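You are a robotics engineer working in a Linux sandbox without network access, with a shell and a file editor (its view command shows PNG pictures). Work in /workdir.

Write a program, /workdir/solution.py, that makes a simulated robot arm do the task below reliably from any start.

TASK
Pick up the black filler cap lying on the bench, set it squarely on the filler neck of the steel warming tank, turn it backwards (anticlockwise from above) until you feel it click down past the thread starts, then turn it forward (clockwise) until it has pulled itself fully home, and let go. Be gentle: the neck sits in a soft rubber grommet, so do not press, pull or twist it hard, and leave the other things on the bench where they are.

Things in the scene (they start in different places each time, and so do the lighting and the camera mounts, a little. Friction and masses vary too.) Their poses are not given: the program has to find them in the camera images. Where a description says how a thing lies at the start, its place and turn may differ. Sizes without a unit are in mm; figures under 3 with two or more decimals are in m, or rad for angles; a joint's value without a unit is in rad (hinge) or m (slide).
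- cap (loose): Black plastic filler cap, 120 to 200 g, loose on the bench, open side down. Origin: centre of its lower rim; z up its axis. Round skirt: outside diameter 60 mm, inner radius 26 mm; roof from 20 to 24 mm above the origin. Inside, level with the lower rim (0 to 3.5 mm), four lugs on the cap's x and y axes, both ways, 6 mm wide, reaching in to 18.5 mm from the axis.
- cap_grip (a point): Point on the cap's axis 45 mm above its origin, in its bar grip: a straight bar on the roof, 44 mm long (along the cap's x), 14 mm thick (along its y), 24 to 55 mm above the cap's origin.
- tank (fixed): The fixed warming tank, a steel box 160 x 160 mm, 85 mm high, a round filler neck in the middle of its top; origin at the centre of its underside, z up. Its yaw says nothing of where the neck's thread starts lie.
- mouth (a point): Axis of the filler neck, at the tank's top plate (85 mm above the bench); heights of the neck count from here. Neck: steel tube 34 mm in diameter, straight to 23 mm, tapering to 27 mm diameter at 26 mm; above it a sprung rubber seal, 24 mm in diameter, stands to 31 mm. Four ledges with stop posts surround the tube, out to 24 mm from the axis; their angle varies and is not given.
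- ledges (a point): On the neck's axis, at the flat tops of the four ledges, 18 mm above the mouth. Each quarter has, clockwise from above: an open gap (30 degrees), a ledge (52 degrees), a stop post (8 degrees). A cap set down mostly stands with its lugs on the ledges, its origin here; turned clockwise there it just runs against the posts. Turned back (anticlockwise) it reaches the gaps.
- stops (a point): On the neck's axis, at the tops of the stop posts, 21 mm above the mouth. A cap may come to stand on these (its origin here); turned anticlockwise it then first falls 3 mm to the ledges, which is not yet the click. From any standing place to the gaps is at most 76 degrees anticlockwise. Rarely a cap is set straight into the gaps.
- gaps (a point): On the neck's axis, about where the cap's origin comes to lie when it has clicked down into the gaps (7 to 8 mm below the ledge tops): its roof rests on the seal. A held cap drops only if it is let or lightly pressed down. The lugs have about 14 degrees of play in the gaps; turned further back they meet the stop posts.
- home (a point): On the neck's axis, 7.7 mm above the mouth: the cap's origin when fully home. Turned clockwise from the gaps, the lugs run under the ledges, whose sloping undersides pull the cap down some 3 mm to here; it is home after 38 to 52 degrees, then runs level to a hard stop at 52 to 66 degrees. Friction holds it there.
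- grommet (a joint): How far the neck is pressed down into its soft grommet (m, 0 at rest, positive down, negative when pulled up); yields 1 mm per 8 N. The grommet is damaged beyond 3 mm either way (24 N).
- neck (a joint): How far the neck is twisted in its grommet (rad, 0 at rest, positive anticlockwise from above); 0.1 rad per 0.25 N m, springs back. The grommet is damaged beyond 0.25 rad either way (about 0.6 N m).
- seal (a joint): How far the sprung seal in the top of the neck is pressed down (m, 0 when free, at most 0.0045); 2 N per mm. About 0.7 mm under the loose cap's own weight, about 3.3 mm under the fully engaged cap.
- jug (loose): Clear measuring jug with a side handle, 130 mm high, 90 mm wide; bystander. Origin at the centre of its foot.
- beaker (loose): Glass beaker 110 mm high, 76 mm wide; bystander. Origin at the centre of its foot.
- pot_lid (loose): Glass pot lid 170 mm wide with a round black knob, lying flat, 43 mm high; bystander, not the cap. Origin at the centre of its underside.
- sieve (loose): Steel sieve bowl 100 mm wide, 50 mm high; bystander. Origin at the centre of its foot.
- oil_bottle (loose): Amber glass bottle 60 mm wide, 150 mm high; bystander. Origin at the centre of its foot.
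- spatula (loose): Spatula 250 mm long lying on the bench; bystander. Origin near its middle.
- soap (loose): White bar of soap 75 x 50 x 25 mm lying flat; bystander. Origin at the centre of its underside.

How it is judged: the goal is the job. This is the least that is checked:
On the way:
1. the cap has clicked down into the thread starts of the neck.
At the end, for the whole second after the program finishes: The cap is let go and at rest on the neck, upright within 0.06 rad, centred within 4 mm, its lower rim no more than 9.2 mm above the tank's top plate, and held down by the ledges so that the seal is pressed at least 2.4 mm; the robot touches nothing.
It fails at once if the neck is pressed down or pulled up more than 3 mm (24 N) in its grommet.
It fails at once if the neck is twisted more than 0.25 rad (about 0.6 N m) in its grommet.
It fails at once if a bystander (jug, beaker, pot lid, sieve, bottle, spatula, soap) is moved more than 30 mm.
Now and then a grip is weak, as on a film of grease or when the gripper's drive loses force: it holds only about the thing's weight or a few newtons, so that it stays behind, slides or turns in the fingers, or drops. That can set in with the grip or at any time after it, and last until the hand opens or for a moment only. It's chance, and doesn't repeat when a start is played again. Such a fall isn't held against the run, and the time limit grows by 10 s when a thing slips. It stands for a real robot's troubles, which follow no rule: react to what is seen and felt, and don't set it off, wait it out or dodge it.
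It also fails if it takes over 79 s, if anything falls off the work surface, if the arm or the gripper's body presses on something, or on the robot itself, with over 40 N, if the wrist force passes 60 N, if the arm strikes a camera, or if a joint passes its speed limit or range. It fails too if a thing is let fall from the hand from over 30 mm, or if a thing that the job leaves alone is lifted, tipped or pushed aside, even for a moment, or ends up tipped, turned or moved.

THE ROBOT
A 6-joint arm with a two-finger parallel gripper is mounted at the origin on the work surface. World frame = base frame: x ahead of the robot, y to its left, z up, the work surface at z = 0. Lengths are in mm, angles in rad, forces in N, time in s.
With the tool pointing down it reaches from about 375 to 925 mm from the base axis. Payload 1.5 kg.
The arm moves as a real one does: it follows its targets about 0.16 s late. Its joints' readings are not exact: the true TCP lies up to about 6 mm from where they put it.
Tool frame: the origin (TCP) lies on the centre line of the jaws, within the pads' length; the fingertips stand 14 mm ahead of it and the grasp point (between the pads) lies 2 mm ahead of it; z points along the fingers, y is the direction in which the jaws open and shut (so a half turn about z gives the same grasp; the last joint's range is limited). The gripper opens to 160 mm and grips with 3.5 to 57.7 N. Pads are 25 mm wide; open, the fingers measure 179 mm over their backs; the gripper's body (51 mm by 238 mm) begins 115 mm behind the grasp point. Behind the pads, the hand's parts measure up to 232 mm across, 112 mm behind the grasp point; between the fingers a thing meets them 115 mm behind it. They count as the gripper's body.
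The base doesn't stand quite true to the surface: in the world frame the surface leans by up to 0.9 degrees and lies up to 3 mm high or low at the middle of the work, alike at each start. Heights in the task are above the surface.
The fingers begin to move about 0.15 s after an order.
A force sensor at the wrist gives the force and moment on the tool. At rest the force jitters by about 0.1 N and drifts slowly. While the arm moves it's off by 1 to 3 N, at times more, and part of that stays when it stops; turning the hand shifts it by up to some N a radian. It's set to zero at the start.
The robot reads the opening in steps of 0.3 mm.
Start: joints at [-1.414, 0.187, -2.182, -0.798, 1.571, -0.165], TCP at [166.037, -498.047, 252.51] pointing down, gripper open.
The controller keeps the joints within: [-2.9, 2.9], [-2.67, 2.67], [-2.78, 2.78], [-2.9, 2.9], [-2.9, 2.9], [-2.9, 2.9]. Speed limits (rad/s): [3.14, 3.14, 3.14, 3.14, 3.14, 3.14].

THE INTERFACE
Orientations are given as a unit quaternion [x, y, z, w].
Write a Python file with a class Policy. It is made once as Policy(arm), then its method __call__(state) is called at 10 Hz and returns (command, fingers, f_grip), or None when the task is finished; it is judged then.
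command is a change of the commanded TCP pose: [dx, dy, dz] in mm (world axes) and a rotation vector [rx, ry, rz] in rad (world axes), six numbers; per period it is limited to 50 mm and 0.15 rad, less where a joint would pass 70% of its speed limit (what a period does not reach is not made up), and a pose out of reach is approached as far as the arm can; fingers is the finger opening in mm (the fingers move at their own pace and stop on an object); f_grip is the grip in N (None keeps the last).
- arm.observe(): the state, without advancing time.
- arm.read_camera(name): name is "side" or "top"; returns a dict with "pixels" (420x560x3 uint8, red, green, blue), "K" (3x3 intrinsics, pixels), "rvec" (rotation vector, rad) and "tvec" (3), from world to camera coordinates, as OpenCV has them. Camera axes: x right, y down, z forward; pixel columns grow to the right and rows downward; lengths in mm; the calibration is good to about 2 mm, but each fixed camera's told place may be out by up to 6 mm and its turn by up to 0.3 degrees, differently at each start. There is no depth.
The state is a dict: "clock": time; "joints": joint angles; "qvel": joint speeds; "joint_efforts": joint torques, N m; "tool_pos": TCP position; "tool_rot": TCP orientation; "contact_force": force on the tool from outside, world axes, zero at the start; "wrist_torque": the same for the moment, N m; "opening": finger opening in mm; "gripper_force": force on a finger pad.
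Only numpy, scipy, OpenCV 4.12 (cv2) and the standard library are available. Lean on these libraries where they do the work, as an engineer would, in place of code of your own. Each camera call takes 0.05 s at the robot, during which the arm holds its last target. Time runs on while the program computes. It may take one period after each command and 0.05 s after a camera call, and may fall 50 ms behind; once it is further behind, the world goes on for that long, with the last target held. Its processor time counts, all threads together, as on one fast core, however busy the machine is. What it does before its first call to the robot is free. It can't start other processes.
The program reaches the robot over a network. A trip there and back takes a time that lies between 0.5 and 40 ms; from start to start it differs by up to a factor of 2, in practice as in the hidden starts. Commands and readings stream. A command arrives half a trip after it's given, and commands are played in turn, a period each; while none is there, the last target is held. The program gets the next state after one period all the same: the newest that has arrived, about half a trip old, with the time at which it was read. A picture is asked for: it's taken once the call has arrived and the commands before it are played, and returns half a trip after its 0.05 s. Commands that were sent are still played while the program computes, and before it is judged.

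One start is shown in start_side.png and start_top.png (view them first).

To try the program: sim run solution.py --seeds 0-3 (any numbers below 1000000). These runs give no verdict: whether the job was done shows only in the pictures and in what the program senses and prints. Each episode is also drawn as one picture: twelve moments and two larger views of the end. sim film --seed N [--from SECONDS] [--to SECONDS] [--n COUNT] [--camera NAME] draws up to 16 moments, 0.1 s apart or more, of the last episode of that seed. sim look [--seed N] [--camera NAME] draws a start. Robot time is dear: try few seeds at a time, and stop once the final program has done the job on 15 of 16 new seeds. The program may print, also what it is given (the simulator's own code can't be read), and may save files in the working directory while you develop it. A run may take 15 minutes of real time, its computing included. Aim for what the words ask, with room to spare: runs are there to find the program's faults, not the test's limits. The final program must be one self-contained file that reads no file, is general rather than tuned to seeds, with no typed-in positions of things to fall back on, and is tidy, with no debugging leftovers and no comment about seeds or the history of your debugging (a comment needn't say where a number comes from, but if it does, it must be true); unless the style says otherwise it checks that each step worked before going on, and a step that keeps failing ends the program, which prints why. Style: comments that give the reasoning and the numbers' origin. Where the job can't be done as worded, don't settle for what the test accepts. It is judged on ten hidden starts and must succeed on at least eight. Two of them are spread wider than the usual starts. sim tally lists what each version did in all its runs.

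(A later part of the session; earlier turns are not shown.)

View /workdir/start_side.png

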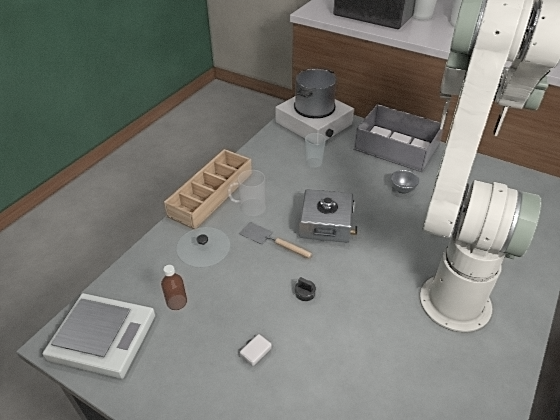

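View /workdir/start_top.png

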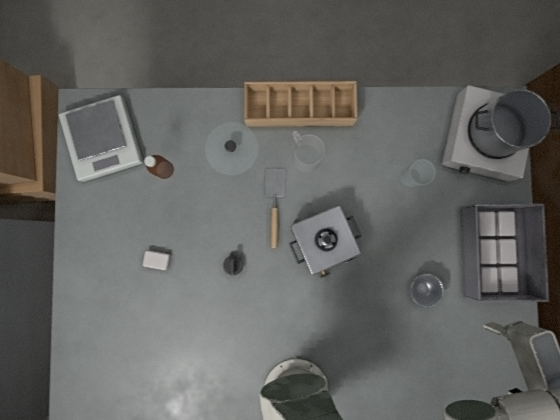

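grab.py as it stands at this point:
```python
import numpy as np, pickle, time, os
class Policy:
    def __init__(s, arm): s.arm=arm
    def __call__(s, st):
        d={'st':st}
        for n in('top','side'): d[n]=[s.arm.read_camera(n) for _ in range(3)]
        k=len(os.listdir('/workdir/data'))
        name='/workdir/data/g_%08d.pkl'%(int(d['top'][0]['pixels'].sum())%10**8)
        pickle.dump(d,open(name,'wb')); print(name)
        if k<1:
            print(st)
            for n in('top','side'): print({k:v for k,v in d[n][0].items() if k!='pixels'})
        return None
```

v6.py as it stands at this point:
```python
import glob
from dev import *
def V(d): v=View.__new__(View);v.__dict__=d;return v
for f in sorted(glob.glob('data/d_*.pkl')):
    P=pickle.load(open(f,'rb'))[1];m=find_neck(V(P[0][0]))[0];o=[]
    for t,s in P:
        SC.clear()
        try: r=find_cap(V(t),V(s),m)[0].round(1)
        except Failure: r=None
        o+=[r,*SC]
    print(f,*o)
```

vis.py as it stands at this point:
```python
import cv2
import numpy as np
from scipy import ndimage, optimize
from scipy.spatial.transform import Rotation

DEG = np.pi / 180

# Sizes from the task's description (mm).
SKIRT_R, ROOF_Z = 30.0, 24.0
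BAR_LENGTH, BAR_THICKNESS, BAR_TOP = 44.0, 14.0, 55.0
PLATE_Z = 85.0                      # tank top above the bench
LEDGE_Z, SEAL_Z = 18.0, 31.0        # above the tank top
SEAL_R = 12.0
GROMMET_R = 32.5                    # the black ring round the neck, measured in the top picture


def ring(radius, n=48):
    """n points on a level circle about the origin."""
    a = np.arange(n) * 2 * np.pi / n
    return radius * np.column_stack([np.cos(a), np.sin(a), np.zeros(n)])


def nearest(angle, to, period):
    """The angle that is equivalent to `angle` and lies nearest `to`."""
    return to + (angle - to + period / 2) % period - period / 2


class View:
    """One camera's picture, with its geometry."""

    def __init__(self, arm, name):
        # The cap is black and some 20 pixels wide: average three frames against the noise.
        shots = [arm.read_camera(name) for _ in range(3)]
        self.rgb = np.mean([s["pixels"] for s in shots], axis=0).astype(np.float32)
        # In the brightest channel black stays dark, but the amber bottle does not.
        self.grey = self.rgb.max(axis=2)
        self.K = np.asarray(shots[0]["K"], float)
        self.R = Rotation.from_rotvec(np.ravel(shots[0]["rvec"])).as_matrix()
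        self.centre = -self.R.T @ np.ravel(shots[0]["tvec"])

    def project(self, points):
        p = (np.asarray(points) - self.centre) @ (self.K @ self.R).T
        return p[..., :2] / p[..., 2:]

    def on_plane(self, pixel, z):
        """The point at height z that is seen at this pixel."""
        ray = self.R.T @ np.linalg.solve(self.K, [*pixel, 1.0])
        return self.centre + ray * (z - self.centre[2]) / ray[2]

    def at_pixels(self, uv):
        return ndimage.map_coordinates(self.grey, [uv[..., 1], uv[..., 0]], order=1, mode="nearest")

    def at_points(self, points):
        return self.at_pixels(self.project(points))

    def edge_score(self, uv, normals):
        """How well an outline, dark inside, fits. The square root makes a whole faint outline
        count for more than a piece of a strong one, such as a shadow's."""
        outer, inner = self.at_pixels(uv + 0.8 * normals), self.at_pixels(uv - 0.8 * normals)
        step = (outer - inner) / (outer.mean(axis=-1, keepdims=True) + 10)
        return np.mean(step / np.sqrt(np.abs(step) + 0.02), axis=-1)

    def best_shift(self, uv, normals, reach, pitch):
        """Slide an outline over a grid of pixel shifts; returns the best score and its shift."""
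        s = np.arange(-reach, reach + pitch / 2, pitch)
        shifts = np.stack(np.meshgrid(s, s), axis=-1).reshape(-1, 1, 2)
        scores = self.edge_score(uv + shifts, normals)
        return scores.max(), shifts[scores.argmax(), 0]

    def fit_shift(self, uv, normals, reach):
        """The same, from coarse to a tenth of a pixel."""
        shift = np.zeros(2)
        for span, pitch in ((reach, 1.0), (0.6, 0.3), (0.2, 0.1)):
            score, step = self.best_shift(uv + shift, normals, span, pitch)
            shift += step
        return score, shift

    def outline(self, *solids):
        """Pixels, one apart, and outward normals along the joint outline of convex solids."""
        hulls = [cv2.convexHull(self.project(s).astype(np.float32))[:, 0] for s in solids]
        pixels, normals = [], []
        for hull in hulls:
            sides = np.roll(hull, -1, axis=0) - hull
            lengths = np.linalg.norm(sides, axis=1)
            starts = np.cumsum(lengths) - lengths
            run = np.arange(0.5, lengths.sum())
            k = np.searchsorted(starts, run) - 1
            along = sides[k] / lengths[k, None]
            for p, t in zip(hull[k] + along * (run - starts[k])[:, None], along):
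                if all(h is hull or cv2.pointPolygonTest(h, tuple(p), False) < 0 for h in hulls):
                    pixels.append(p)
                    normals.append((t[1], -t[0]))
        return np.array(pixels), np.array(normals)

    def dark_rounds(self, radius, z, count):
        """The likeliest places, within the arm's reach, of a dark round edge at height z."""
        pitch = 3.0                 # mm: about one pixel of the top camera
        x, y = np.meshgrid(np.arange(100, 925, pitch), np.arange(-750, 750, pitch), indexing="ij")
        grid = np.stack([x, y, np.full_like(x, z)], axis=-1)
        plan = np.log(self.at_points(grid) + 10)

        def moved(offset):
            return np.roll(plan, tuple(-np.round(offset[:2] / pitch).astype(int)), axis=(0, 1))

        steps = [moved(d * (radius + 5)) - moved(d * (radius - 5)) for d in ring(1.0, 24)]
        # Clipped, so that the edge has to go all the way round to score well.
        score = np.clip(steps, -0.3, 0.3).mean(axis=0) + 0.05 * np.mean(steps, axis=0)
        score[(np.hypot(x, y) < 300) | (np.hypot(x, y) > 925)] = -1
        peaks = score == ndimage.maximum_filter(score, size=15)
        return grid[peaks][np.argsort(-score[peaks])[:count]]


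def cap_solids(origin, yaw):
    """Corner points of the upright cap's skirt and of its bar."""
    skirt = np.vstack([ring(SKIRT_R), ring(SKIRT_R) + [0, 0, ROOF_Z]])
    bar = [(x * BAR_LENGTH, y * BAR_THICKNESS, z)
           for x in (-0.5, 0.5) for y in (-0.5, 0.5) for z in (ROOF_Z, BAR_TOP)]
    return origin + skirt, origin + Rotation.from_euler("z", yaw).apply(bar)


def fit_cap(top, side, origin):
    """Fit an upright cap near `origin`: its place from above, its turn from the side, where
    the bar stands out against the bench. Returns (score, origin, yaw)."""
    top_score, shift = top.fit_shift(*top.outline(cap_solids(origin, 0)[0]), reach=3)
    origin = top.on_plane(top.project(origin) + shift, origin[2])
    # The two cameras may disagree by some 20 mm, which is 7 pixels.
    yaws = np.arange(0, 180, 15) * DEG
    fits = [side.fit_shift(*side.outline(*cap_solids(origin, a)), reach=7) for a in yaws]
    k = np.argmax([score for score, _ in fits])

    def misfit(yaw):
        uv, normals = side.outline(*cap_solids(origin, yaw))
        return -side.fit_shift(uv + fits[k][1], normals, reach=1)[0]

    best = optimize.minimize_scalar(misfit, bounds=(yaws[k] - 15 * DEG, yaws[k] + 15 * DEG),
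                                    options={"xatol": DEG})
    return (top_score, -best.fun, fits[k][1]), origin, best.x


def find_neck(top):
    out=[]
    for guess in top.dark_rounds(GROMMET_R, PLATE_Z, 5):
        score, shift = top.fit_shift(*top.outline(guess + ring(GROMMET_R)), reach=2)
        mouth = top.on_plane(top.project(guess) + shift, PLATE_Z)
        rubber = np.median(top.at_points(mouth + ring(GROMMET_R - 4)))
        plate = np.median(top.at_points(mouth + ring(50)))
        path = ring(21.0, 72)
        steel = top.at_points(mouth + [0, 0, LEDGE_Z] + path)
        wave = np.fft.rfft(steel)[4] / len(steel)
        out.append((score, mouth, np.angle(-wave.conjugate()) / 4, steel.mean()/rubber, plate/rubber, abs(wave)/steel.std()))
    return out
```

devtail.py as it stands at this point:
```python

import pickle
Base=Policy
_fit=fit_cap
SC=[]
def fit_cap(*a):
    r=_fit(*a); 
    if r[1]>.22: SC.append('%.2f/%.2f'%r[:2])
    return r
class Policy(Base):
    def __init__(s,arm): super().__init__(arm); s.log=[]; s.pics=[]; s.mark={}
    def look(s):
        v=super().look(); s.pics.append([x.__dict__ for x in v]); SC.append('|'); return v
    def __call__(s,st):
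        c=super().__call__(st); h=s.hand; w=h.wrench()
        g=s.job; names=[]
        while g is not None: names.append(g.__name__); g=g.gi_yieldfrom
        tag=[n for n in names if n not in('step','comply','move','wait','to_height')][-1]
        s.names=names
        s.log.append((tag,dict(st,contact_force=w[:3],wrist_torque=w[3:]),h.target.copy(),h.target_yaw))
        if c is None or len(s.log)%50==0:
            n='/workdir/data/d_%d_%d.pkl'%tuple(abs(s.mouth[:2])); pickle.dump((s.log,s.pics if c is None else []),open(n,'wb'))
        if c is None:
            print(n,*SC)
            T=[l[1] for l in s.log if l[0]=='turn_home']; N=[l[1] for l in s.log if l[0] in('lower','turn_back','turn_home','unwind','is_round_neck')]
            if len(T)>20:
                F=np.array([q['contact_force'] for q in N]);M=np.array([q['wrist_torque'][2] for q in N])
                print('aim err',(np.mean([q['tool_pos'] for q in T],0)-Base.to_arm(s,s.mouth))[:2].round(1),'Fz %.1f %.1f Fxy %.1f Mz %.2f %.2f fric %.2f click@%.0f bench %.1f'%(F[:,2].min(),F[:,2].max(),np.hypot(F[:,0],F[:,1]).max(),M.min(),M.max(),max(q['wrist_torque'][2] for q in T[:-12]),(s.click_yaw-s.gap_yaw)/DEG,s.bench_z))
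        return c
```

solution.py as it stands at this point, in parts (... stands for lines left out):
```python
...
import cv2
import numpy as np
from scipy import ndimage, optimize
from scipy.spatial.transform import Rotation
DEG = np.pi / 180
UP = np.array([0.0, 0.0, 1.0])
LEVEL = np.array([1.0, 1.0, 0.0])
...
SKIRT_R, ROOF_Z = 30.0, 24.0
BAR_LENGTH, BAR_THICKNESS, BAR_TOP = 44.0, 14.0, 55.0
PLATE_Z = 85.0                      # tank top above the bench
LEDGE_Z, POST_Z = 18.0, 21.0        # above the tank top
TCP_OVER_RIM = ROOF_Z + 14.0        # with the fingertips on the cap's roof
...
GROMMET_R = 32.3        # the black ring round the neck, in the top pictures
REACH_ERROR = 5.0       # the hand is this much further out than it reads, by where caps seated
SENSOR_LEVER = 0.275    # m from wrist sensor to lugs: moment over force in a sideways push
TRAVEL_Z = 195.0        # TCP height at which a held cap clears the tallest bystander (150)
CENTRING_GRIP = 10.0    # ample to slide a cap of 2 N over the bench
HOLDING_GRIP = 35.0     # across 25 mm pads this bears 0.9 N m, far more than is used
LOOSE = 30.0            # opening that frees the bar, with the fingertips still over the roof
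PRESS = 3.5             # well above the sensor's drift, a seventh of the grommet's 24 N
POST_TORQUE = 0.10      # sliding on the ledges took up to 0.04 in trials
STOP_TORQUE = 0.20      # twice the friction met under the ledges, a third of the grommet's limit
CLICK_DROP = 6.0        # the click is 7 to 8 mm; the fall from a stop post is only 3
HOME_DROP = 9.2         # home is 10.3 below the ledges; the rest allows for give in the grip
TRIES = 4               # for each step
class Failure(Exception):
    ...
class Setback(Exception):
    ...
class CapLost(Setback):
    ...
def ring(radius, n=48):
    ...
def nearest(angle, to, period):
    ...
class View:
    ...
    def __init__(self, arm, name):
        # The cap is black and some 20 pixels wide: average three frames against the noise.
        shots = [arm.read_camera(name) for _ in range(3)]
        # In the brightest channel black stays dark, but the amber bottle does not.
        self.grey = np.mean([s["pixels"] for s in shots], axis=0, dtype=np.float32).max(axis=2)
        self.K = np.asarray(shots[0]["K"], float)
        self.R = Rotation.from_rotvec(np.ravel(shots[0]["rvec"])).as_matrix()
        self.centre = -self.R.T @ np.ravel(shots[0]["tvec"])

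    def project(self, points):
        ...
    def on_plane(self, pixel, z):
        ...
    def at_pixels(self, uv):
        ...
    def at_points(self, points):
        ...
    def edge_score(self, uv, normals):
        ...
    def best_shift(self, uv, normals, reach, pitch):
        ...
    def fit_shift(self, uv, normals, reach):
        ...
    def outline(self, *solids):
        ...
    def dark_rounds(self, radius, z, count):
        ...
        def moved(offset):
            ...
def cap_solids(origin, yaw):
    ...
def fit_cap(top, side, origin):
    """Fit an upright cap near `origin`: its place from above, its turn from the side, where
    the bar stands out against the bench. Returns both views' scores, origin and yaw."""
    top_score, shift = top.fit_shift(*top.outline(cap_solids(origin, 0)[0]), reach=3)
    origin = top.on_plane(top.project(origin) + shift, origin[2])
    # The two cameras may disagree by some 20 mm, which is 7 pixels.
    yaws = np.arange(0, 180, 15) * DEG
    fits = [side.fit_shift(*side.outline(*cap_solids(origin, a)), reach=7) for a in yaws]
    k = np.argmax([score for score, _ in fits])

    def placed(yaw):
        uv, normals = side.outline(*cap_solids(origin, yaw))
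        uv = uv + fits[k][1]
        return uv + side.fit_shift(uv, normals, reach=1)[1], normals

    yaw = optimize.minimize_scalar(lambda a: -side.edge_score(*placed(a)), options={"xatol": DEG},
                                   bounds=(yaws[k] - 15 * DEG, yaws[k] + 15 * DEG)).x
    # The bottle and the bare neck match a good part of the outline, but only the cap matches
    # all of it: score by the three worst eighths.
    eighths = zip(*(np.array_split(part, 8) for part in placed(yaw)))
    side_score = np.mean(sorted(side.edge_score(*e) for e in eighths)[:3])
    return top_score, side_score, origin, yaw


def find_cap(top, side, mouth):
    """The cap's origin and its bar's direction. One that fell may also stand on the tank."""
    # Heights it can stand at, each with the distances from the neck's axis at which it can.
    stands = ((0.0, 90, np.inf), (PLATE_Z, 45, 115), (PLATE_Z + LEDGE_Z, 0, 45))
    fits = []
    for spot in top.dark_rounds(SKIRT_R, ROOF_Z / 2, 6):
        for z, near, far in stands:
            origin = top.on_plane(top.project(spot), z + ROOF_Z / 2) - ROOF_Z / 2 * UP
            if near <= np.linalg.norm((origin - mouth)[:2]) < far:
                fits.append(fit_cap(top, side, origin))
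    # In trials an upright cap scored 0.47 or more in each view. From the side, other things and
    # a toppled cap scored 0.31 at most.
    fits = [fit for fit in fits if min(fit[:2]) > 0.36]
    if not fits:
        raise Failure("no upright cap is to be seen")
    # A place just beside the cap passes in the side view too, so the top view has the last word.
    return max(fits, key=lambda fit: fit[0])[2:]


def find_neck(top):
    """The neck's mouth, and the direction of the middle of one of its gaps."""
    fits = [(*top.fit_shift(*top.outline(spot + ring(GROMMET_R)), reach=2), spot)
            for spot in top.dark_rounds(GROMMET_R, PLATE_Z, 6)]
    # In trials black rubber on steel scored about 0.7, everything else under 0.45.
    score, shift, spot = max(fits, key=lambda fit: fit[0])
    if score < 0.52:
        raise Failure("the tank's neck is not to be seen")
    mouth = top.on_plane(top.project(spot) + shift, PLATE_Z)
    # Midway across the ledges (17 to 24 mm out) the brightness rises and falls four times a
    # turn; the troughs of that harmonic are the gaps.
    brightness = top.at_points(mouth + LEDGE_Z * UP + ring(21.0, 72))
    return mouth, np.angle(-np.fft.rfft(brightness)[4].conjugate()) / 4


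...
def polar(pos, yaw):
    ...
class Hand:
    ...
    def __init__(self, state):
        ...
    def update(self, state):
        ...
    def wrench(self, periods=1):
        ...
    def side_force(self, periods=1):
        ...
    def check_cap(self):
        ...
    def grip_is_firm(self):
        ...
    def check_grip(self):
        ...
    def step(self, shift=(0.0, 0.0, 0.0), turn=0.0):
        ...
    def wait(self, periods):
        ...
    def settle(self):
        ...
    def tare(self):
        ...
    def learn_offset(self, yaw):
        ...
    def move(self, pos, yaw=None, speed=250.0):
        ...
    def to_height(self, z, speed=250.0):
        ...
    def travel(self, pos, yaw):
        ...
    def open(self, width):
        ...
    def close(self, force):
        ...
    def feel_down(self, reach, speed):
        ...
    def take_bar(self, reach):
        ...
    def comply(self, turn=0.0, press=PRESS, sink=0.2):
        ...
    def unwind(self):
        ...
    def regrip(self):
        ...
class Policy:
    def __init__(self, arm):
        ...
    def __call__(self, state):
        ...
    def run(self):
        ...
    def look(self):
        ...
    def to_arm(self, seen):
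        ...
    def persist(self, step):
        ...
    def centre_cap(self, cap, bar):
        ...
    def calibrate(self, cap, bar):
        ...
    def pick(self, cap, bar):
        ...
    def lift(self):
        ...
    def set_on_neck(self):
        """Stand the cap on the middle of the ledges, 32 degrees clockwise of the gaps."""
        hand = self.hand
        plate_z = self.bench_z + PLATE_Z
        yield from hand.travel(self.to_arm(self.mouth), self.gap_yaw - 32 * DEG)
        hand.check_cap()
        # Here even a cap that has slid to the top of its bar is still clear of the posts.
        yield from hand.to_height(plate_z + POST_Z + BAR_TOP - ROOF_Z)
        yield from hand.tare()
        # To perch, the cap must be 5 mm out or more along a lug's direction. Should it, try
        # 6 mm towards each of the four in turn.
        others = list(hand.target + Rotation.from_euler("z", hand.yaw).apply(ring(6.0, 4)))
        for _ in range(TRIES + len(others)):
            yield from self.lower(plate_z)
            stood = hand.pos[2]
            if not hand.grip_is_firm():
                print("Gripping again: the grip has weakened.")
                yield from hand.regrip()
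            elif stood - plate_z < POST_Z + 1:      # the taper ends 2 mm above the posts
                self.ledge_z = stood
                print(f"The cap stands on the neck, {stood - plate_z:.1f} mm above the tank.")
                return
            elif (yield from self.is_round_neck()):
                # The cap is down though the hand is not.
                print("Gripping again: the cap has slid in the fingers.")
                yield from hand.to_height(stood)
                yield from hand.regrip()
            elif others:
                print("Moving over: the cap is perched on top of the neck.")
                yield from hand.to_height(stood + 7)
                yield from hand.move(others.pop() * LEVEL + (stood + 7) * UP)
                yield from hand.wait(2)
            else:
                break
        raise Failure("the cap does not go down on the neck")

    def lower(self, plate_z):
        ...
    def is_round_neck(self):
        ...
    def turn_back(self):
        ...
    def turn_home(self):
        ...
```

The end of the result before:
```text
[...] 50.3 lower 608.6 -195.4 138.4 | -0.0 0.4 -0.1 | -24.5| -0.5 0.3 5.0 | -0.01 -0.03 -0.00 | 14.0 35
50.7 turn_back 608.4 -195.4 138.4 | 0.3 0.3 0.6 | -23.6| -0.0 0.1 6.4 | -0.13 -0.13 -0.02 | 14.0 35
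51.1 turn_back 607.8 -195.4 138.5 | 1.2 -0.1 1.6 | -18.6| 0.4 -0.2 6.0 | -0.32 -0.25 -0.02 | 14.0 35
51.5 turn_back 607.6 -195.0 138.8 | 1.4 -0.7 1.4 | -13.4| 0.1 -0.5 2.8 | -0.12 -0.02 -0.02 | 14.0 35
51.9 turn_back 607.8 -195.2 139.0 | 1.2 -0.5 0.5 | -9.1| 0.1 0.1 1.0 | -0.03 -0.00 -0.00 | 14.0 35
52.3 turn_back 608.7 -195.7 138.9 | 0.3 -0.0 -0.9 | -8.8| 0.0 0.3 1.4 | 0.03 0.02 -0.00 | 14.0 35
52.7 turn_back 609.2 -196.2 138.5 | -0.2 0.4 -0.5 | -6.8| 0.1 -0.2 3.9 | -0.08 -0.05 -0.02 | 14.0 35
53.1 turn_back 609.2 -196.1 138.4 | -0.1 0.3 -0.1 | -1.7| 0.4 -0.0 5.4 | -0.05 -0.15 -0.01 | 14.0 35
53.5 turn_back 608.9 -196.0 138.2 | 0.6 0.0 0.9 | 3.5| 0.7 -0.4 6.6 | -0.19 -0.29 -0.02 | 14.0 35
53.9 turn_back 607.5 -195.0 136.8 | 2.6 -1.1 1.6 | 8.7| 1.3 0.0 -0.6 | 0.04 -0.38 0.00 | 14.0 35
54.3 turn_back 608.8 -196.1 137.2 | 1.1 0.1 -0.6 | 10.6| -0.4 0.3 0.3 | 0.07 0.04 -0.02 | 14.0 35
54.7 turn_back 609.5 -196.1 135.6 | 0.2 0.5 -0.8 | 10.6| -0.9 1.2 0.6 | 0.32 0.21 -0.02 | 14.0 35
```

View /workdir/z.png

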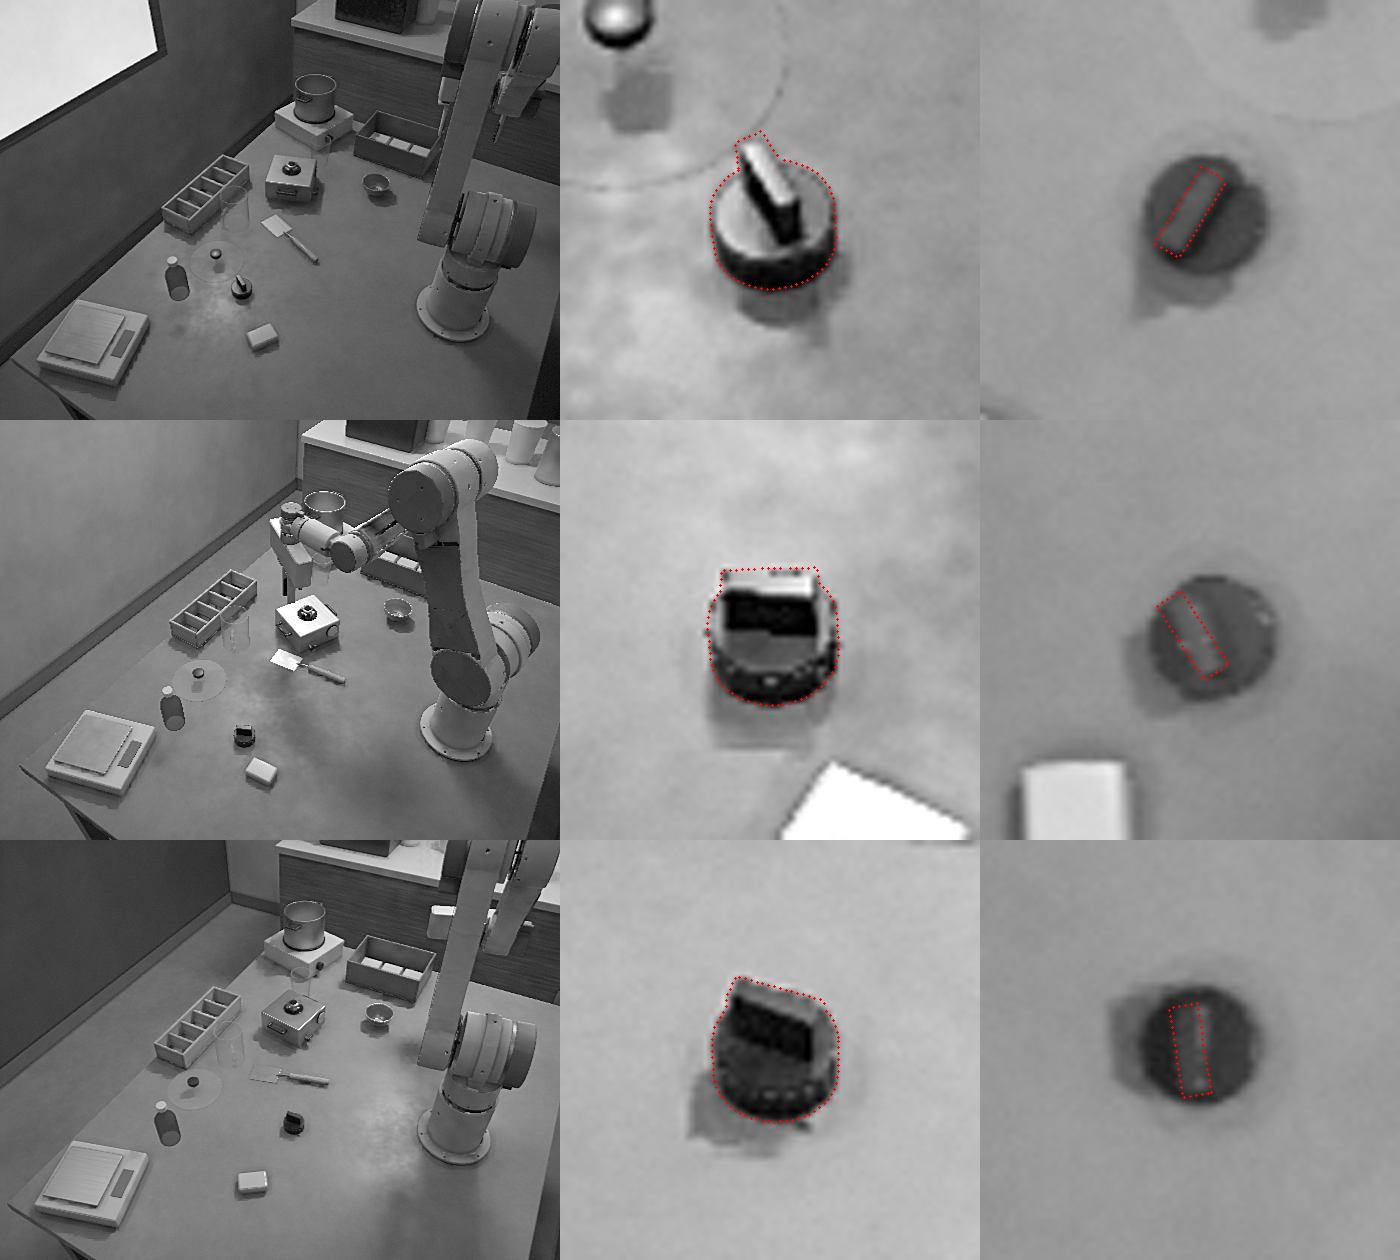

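```bash
cd /workdir; sim run grab.py --seeds 100-139 | grep -c pkl; cat > v8.py <<'E'
import pickle,glob
from solution import *
class A:
    def __init__(s,d): s.d=d;s.i=0
    def read_camera(s,n): s.i+=1;return s.d[n][s.i%3]
def crop(v,uv):
    c=np.round(uv.mean(0)).astype(int)-19
    im=cv2.cvtColor(cv2.resize((v.grey[c[1]:c[1]+38,c[0]:c[0]+38]*1.3).clip(0,255).astype(np.uint8),None,fx=4,fy=4,interpolation=cv2.INTER_CUBIC),8)
    for p in uv[::2]: cv2.circle(im,tuple(((p-c+.5)*4).astype(int)),1,(0,0,255),-1)
    return im
T=[]
for i,f in enumerate(sorted(glob.glob('data/g_*'))):
    d=pickle.load(open(f,'rb'));a=A(d);top,side=View(a,'top'),View(a,'side');m,g=find_neck(top);R=[]
    rgb=np.mean([c['pixels'] for c in d['top']],0,dtype=np.float32)
    for k,spot in enumerate(top.dark_rounds(30,12,6)):
        if np.linalg.norm((spot-m)[:2])<90: continue
        ts,w,o,y=fit_cap(top,side,top.on_plane(top.project(spot),12)*LEVEL)
        uv,n=side.outline(*cap_solids(o,y));s2,sh=side.fit_shift(uv,n,7)
        q=cv2.getRectSubPix(rgb,(13,13),tuple(top.project(spot)))
        R.append((ts+s2+w,'#%d %.2f %.2f %.2f c%.2f'%(k,ts,s2,w,np.median((q[...,0]+5)/(q[...,2]+5))),o,y,uv+sh))
    R.sort(key=lambda r:-r[0]);r=R[0]
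    print(i,m[:2].round(),'%.2f'%top.fit_shift(*top.outline(m+ring(GROMMET_R)),1)[0],r[2][:2].round(),' | '.join(x[1] for x in R[:3]))
    T.append(np.hstack([crop(top,top.outline(cap_solids(*r[2:4])[1][1::2])[0]),crop(side,r[4]),crop(top,np.repeat(top.project(m+18*UP+Rotation.from_euler('z',g).apply(ring(21,4))),2,0))]))
cv2.imwrite('z.png',np.vstack([np.hstack(T[i:i+4]) for i in range(0,40,4)]))
E
python3 v8.py
```

View /workdir/z.png

```text
40
0 [ 605. -139.] 0.65 [434. 119.] #0 0.52 0.70 0.66 c0.99 | #1 0.45 0.42 0.14 c1.21 | #5 0.23 0.29 0.09 c0.95
1 [ 554. -143.] 0.72 [588. 266.] #0 0.51 0.54 0.46 c1.02 | #2 0.45 0.43 0.12 c1.27 | #3 0.36 0.35 0.13 c0.98
2 [ 567. -233.] 0.73 [527.  74.] #0 0.54 0.69 0.61 c0.99 | #1 0.50 0.43 0.13 c1.14 | #5 0.26 0.26 0.07 c0.96
3 [ 522. -334.] 0.62 [628. 154.] #0 0.44 0.69 0.61 c0.99 | #1 0.32 0.44 0.28 c0.94 | #2 0.46 0.47 0.09 c1.17
4 [ 464. -260.] 0.76 [488. 156.] #0 0.53 0.69 0.63 c1.01 | #1 0.55 0.48 0.18 c1.22 | #3 0.31 0.26 0.02 c1.69
5 [ 626. -143.] 0.72 [414. 221.] #0 0.47 0.64 0.59 c0.98 | #4 0.48 0.44 0.09 c1.23 | #2 0.32 0.35 0.21 c0.96
6 [ 569. -223.] 0.77 [429. 244.] #0 0.56 0.54 0.41 c1.02 | #3 0.47 0.45 0.08 c1.43 | #5 0.35 0.32 0.12 c0.99
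7 [ 566. -331.] 0.71 [436. 137.] #0 0.55 0.66 0.57 c1.02 | #1 0.54 0.50 0.15 c1.19 | #2 0.31 0.40 0.18 c0.94
8 [ 559. -167.] 0.76 [532. 117.] #0 0.52 0.67 0.61 c1.01 | #1 0.50 0.50 0.15 c1.42 | #2 0.34 0.37 0.17 c1.01
9 [ 531. -159.] 0.74 [496. 280.] #0 0.59 0.68 0.62 c1.03 | #4 0.51 0.50 0.06 c1.25 | #3 0.27 0.42 0.26 c1.00
10 [ 571. -221.] 0.74 [523. 135.] #0 0.54 0.68 0.61 c1.00 | #2 0.47 0.43 0.05 c1.28 | #3 0.28 0.34 0.16 c0.96
11 [ 679. -129.] 0.77 [559. 232.] #0 0.57 0.64 0.56 c1.02 | #2 0.48 0.52 0.19 c1.37 | #4 0.32 0.39 0.15 c0.97
12 [ 578. -113.] 0.74 [549. 233.] #0 0.64 0.74 0.65 c1.01 | #4 0.45 0.45 0.12 c1.26 | #1 0.34 0.30 0.15 c0.97
13 [ 542. -213.] 0.69 [425. 195.] #0 0.53 0.66 0.61 c1.00 | #1 0.50 0.50 0.08 c1.21 | #2 0.31 0.41 0.29 c0.97
14 [ 597. -255.] 0.71 [441. 173.] #0 0.49 0.69 0.64 c1.01 | #1 0.43 0.42 0.14 c1.17 | #3 0.25 0.22 0.01 c1.61
15 [ 434. -125.] 0.78 [579. 331.] #0 0.59 0.68 0.62 c1.00 | #1 0.42 0.47 0.10 c1.48 | #4 0.33 0.30 0.06 c0.98
16 [467. -84.] 0.66 [560. 171.] #0 0.47 0.72 0.68 c0.99 | #1 0.44 0.45 0.08 c1.15 | #5 0.21 0.17 0.01 c1.59
17 [ 524. -249.] 0.71 [533. 216.] #0 0.52 0.56 0.52 c1.01 | #2 0.49 0.44 0.11 c1.37 | #3 0.34 0.36 0.20 c0.96
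18 [ 688. -203.] 0.76 [607. 307.] #0 0.55 0.66 0.58 c1.00 | #2 0.50 0.51 0.13 c1.31 | #4 0.30 0.39 0.23 c0.95
19 [ 506. -248.] 0.74 [530. 356.] #0 0.55 0.70 0.65 c1.01 | #1 0.52 0.46 0.05 c1.33 | #5 0.23 0.34 0.09 c0.94
20 [ 640. -307.] 0.71 [613. 192.] #0 0.60 0.63 0.58 c1.00 | #2 0.42 0.44 0.07 c1.60 | #3 0.36 0.34 0.01 c0.91
21 [ 503. -251.] 0.78 [520. 164.] #0 0.59 0.64 0.52 c1.01 | #3 0.45 0.49 0.09 c1.43 | #5 0.37 0.35 0.14 c0.94
22 [ 501. -209.] 0.77 [409. 270.] #0 0.56 0.68 0.61 c0.99 | #1 0.48 0.46 0.23 c1.21 | #3 0.28 0.33 0.11 c0.95
23 [ 563. -270.] 0.62 [531.  26.] #0 0.50 0.67 0.59 c1.01 | #1 0.47 0.47 0.11 c1.14 | #2 0.23 0.40 0.30 c1.03
24 [ 601. -170.] 0.64 [434. 255.] #0 0.45 0.64 0.56 c1.01 | #3 0.40 0.41 0.07 c1.20 | #2 0.24 0.30 0.11 c0.97
25 [ 482. -213.] 0.77 [534. 132.] #0 0.61 0.72 0.68 c1.03 | #4 0.30 0.33 0.10 c1.68 | #3 0.24 0.26 0.19 c0.98
26 [ 603. -264.] 0.76 [608. 320.] #0 0.57 0.67 0.61 c1.01 | #1 0.40 0.45 0.15 c1.61 | #4 0.28 0.33 0.03 c0.95
27 [ 557. -278.] 0.73 [535. 112.] #0 0.52 0.68 0.61 c1.02 | #1 0.51 0.47 0.14 c1.21 | #3 0.27 0.39 0.28 c0.93
28 [ 640. -247.] 0.72 [572. 190.] #0 0.51 0.67 0.61 c1.01 | #1 0.32 0.45 0.33 c0.96 | #4 0.50 0.48 0.12 c1.15
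29 [ 678. -211.] 0.74 [499. 211.] #0 0.57 0.66 0.58 c1.02 | #5 0.38 0.33 0.19 c1.00 | #1 0.29 0.30 0.07 c0.96
30 [455. -64.] 0.66 [425. 259.] #0 0.48 0.69 0.64 c1.00 | #1 0.44 0.46 0.16 c1.20 | #2 0.25 0.37 0.12 c0.96
31 [ 622. -194.] 0.64 [567. 184.] #0 0.57 0.69 0.61 c1.01 | #2 0.48 0.51 0.04 c1.24 | #3 0.30 0.38 0.18 c1.01
32 [ 500. -247.] 0.74 [631.  61.] #0 0.56 0.65 0.62 c1.01 | #1 0.53 0.45 0.12 c1.25 | #4 0.21 0.35 0.17 c1.00
33 [ 518. -150.] 0.76 [548. 237.] #0 0.58 0.68 0.62 c1.04 | #4 0.38 0.42 0.13 c1.42 | #2 0.34 0.32 0.01 c0.99
34 [ 401. -140.] 0.68 [391. 180.] #0 0.48 0.60 0.45 c1.00 | #3 0.42 0.44 0.16 c1.24 | #4 0.28 0.31 -0.05 c0.96
35 [ 594. -266.] 0.72 [416.  83.] #0 0.60 0.68 0.60 c1.02 | #2 0.38 0.49 0.16 c1.41 | #4 0.28 0.30 0.13 c0.96
36 [ 448. -330.] 0.72 [579. 220.] #0 0.55 0.66 0.59 c1.04 | #5 0.44 0.42 0.13 c1.37 | #2 0.27 0.26 0.08 c1.73
37 [ 612. -186.] 0.77 [500. 207.] #0 0.56 0.68 0.61 c1.02 | #3 0.44 0.46 0.11 c1.50 | #4 0.32 0.36 0.08 c0.96
38 [ 486. -267.] 0.63 [545. 208.] #0 0.47 0.67 0.60 c1.01 | #1 0.49 0.51 0.09 c1.12 | #2 0.26 0.41 0.22 c0.98
39 [ 504. -165.] 0.76 [582. 163.] #0 0.56 0.64 0.58 c1.00 | #3 0.38 0.45 0.25 c1.38 | #2 0.22 0.30 0.02 c0.92
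```

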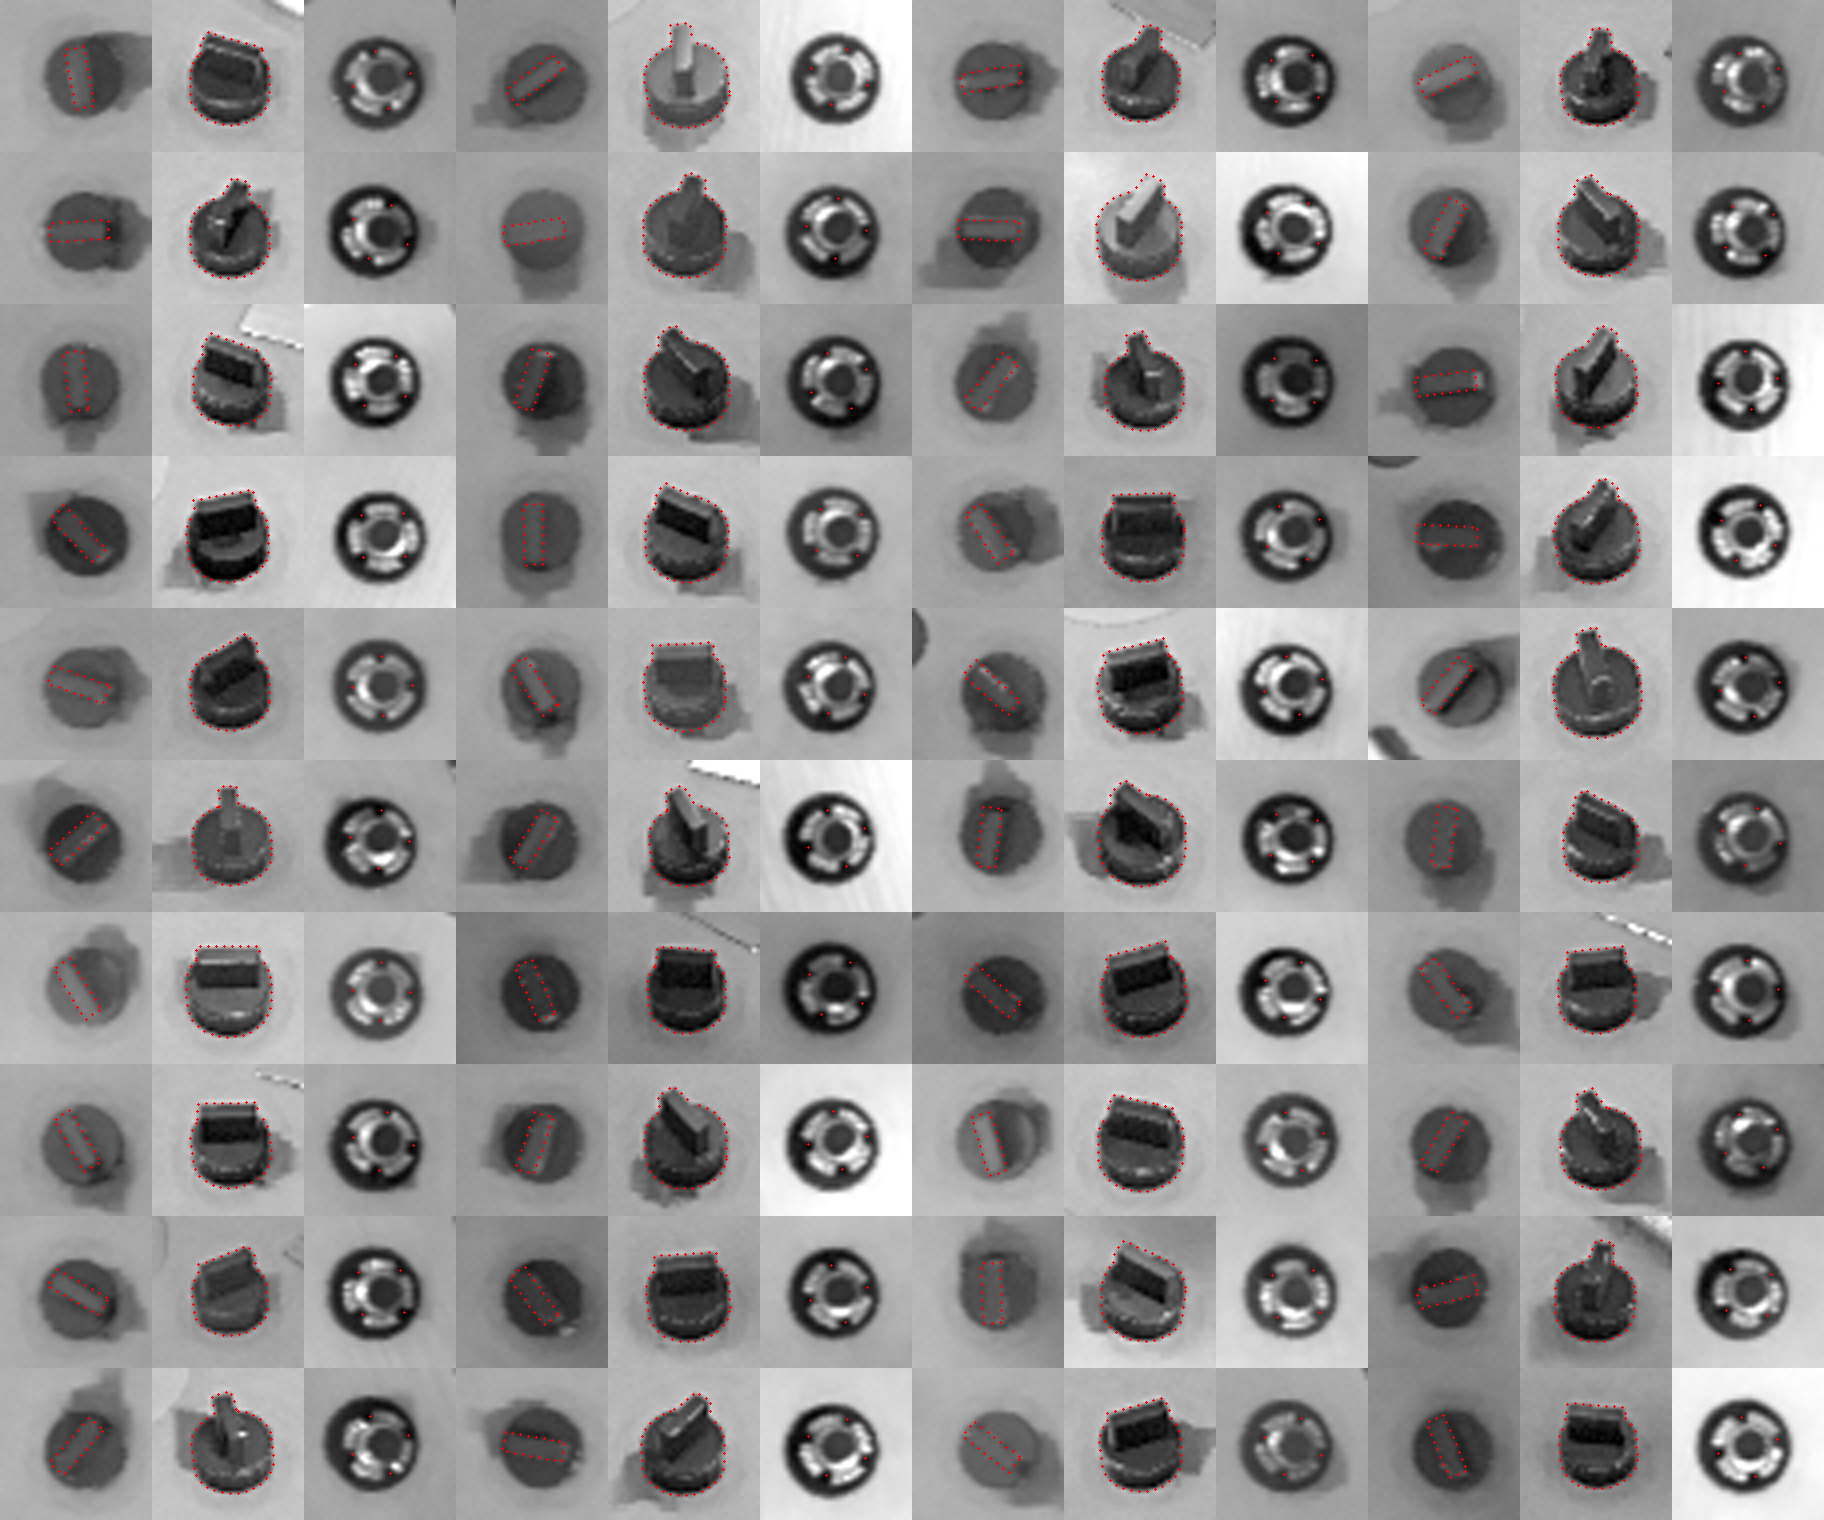

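```bash
cd /workdir; cat > ed.py <<'E'
s=open('solution.py').read()
def rep(a,b):
    global s
    assert s.count(a)==1,a
    s=s.replace(a,b)
def between(a,b,new):
    global s
    i=s.index(a);j=s.index(b,i);s=s[:i]+new+s[j:]
def save():
    open('solution.py','w').write(s); open('dev.py','w').write(s+open('devtail.py').read())
E
sed -i "s|if r\[1\]>.22: SC.append('%.2f/%.2f'%r\[:2\])|if r[0]>.7: SC.append('%.2f'%r[0])|" devtail.py
python3 - <<'E'
from ed import *
between("        # In the brightest channel","        self.K =",'''        self.rgb = np.mean([s["pixels"] for s in shots], axis=0, dtype=np.float32)
        self.grey = self.rgb.max(axis=2)        # black stays dark, coloured things do not
''')
rep("Returns both views' scores, origin and yaw.","Returns (sum of both scores, origin, yaw).")
between("    def placed(yaw)","def find_cap",'''    def misfit(yaw):
        uv, normals = side.outline(*cap_solids(origin, yaw))
        return -side.fit_shift(uv + fits[k][1], normals, reach=1)[0]

    best = optimize.minimize_scalar(misfit, bounds=(yaws[k] - 15 * DEG, yaws[k] + 15 * DEG),
                                    options={"xatol": DEG})
    return top_score - best.fun, origin, best.x


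def is_black(top, spot):
    """Tells the cap from the two other dark round things. Red over blue measured up to 1.04 on
    the cap and from 1.12 on the bottle; the bare neck has steel as bright as the tank's top."""
    patch = cv2.getRectSubPix(top.rgb, (13, 13), tuple(top.project(spot)))
    redness = np.median((patch[..., 0] + 5) / (patch[..., 2] + 5))
    around = np.median(top.at_points(spot + ring(1.5 * SKIRT_R)))
    return redness < 1.08 and np.percentile(patch, 95) < 0.9 * around


''')
rep("< far:","< far and is_black(top, spot):")
between("    # In trials an upright cap","def find_neck",'''    # In trials the cap scored 1.0 or more, even in glare, and other things about 0.8 at most.
    score, origin, yaw = max(fits, key=lambda fit: fit[0], default=(0, None, None))
    if score < 0.88:
        raise Failure("no upright cap is to be seen")
    return origin, yaw


''')
rep("scored about 0.7, everything else under 0.45","scored 0.6 to 0.8, the cap and the bottle about 0.4")
rep("score < 0.52","score < 0.5")
between("        # To perch, the cap must","        for _ in range(TRIES + len",'''        # The taper catches the cap within a square, 5 mm each way along the lugs. Should it
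        # miss, trying that square's corners nearly doubles the range.
        others = list(hand.target + Rotation.from_euler("z", hand.yaw + 45 * DEG).apply(ring(6.5, 4)))
''')
save()
E
cat > v6.py <<'E'
import glob
from dev import *
class A:
    def __init__(s,d): s.d=d;s.i=0
    def read_camera(s,n): s.i+=1;return s.d[n][s.i%3]
def V(d):
    v=View.__new__(View);v.__dict__=d
    if 'rgb' not in d: v.rgb=np.dstack([v.grey]*3)
    return v
for f in sorted(glob.glob('data/[dgs]*.pkl')):
    d=pickle.load(open(f,'rb'))
    P=[(V(t),V(s)) for t,s in d[1]] if '/d_' in f else [(View(A(d),'top'),View(A(d),'side'))]
    m=find_neck(P[0][0])[0];o=[]
    for t,s in P:
        SC.clear()
        try:
            r=find_cap(t,s,m)[0].round();sp=r+12*UP;SC.append('d%.2f'%(np.percentile(cv2.getRectSubPix(t.rgb,(13,13),tuple(t.project(sp))),95)/np.median(t.at_points(sp+ring(45)))))
        except Failure: r=None
        o+=[r,*SC]
    print(f[5:-4],*o)
E
python3 v6.py
```

```text
d_418_169 [493. 147.   0.] 1.25 1.07 d0.58 [502. 148.   0.] 1.24 1.06 1.08 d0.60
d_433_167 [468. 211.   0.] 1.21 d0.58 [471. 211.   0.] 1.19 d0.59
d_496_150 [441. 129.   0.] 1.20 0.77 d0.62 [439. 129.   0.] 1.24 d0.52 [439. 128.   0.] 1.18 0.84 d0.62
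d_504_128 [421. 333.   0.] 1.21 d0.69 [431. 336.   0.] 1.20 d0.70 [622. -32.   0.] 1.01 d0.56 [621. -46.   0.] 1.00 d0.60 [623. -46.   0.] 1.00 d0.57
d_530_129 [556. 191.   0.] 1.28 d0.60 [561. 189.   0.] 1.28 d0.54
d_531_160 [472. 288.   0.] 1.03 0.89 d0.61 [477. 291.   0.] 1.03 0.89 d0.61
d_533_131 [450. 135.   0.] 1.20 d0.76 [453. 131.   0.] 1.28 d0.61
d_547_52 [458. 197.   0.] 1.26 d0.60 [461. 198.   0.] 1.22 d0.59
d_556_279 [513. 135.   0.] 1.25 1.00 0.70 d0.49 [517. 132.   0.] 1.25 1.00 d0.51
d_564_113 [487. 347.   0.] 1.08 0.71 0.74 0.87 d0.70 [489. 351.   0.] 1.09 0.73 d0.71
d_600_113 [610.  93.   0.] 1.17 d0.58 [613.  95.   0.] 1.24 d0.76
d_607_201 [423. 127.   0.] 1.28 0.70 0.93 d0.58 [422. 123.   0.] 1.30 0.93 d0.59 [406. 178.   0.] 1.25 0.72 0.93 d0.57
d_620_193 [608. 254.   0.] 1.25 0.96 0.73 d0.64 [611. 259.   0.] 1.23 0.93 d0.72
d_631_234 [537. 207.   0.] 1.18 0.91 d0.68 [550. 213.   0.] 1.17 0.92 d0.68
d_657_175 [483. 133.   0.] 1.19 d0.69 [494. 136.   0.] 1.24 d0.51
d_664_222 [ 659. -216.  103.] 1.06 1.13 0.94 d0.88
g_63397462 [434. 119.   0.] 1.22 d0.62
g_64842463 [588. 266.   0.] 1.04 0.71 d0.67
g_65136629 [527.  74.   0.] 1.23 d0.58
g_65571943 [628. 154.   0.] 1.13 0.76 d0.74
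g_65787662 [488. 156.   0.] 1.22 d0.55
g_66147987 [414. 221.   0.] 1.11 d0.66
g_66149807 [ 566. -215.  103.] 1.09 1.16 d0.95
g_67027885 [436. 137.   0.] 1.21 0.71 0.71 d0.60
g_67105619 [532. 117.   0.] 1.19 0.71 d0.58
g_67315724 [496. 280.   0.] 1.28 1.14 d0.46
g_67869668 [523. 135.   0.] 1.22 d0.60
g_68105493 [559. 232.   0.] 1.21 1.16 0.73 d0.57
g_68233564 [549. 233.   0.] 1.37 d0.48
g_68440236 [425. 195.   0.] 1.19 0.71 d0.58
g_68876100 [441. 173.   0.] 1.18 d0.64
g_68956597 [579. 331.   0.] 1.28 1.16 d0.48
g_68983382 [560. 171.   0.] 1.19 d0.63
g_69139958 [533. 216.   0.] 1.08 0.70 d0.63
g_69244719 [607. 307.   0.] 1.20 d0.66
g_69424919 [530. 356.   0.] 1.24 d0.60
g_69485405 [613. 192.   0.] 1.24 d0.55
g_69510348 [520. 164.   0.] 1.23 1.16 d0.55
g_70133800 [409. 270.   0.] 1.24 d0.51
g_70211586 [531.  26.   0.] 1.18 d0.56
g_70404573 [434. 255.   0.] 1.09 d0.71
g_70516076 [534. 132.   0.] 1.33 d0.51
g_70771189 [608. 320.   0.] 1.24 d0.51
g_71561479 [535. 112.   0.] 1.20 d0.54
g_71700919 [572. 190.   0.] 1.18 d0.65
g_71784907 [499. 211.   0.] 1.22 1.10 0.72 d0.61
g_71976344 [425. 259.   0.] 1.17 d0.75
g_72060685 [567. 184.   0.] 1.25 0.74 d0.49
g_72387996 [631.  61.   0.] 1.21 d0.60
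g_72418053 [548. 237.   0.] 1.26 d0.53
g_72439178 [391. 180.   0.] 1.08 d0.65
g_72900130 [416.  83.   0.] 1.28 1.13 d0.50
g_73432279 [579. 220.   0.] 1.21 d0.50
g_73973527 [500. 207.   0.] 1.24 d0.48
g_74928415 [545. 208.   0.] 1.14 d0.60
g_76164232 [582. 163.   0.] 1.21 d0.56
s0 [421. 333.   0.] 1.21 d0.68
s1 [426. 217.   0.] 1.21 d0.68
s10 [472. 288.   0.] 1.03 d0.61
s11 [441. 129.   0.] 1.20 d0.61
s2 [493. 147.   0.] 1.25 d0.58
s3 [513. 135.   0.] 1.25 0.70 d0.49
s4 [610.  93.   0.] 1.17 d0.58
s5 [458. 197.   0.] 1.26 d0.60
s6 [468. 211.   0.] 1.21 d0.58
s7 [556. 191.   0.] 1.28 d0.60
s8 [450. 135.   0.] 1.20 d0.76
s9 [483. 133.   0.] 1.19 d0.69
```

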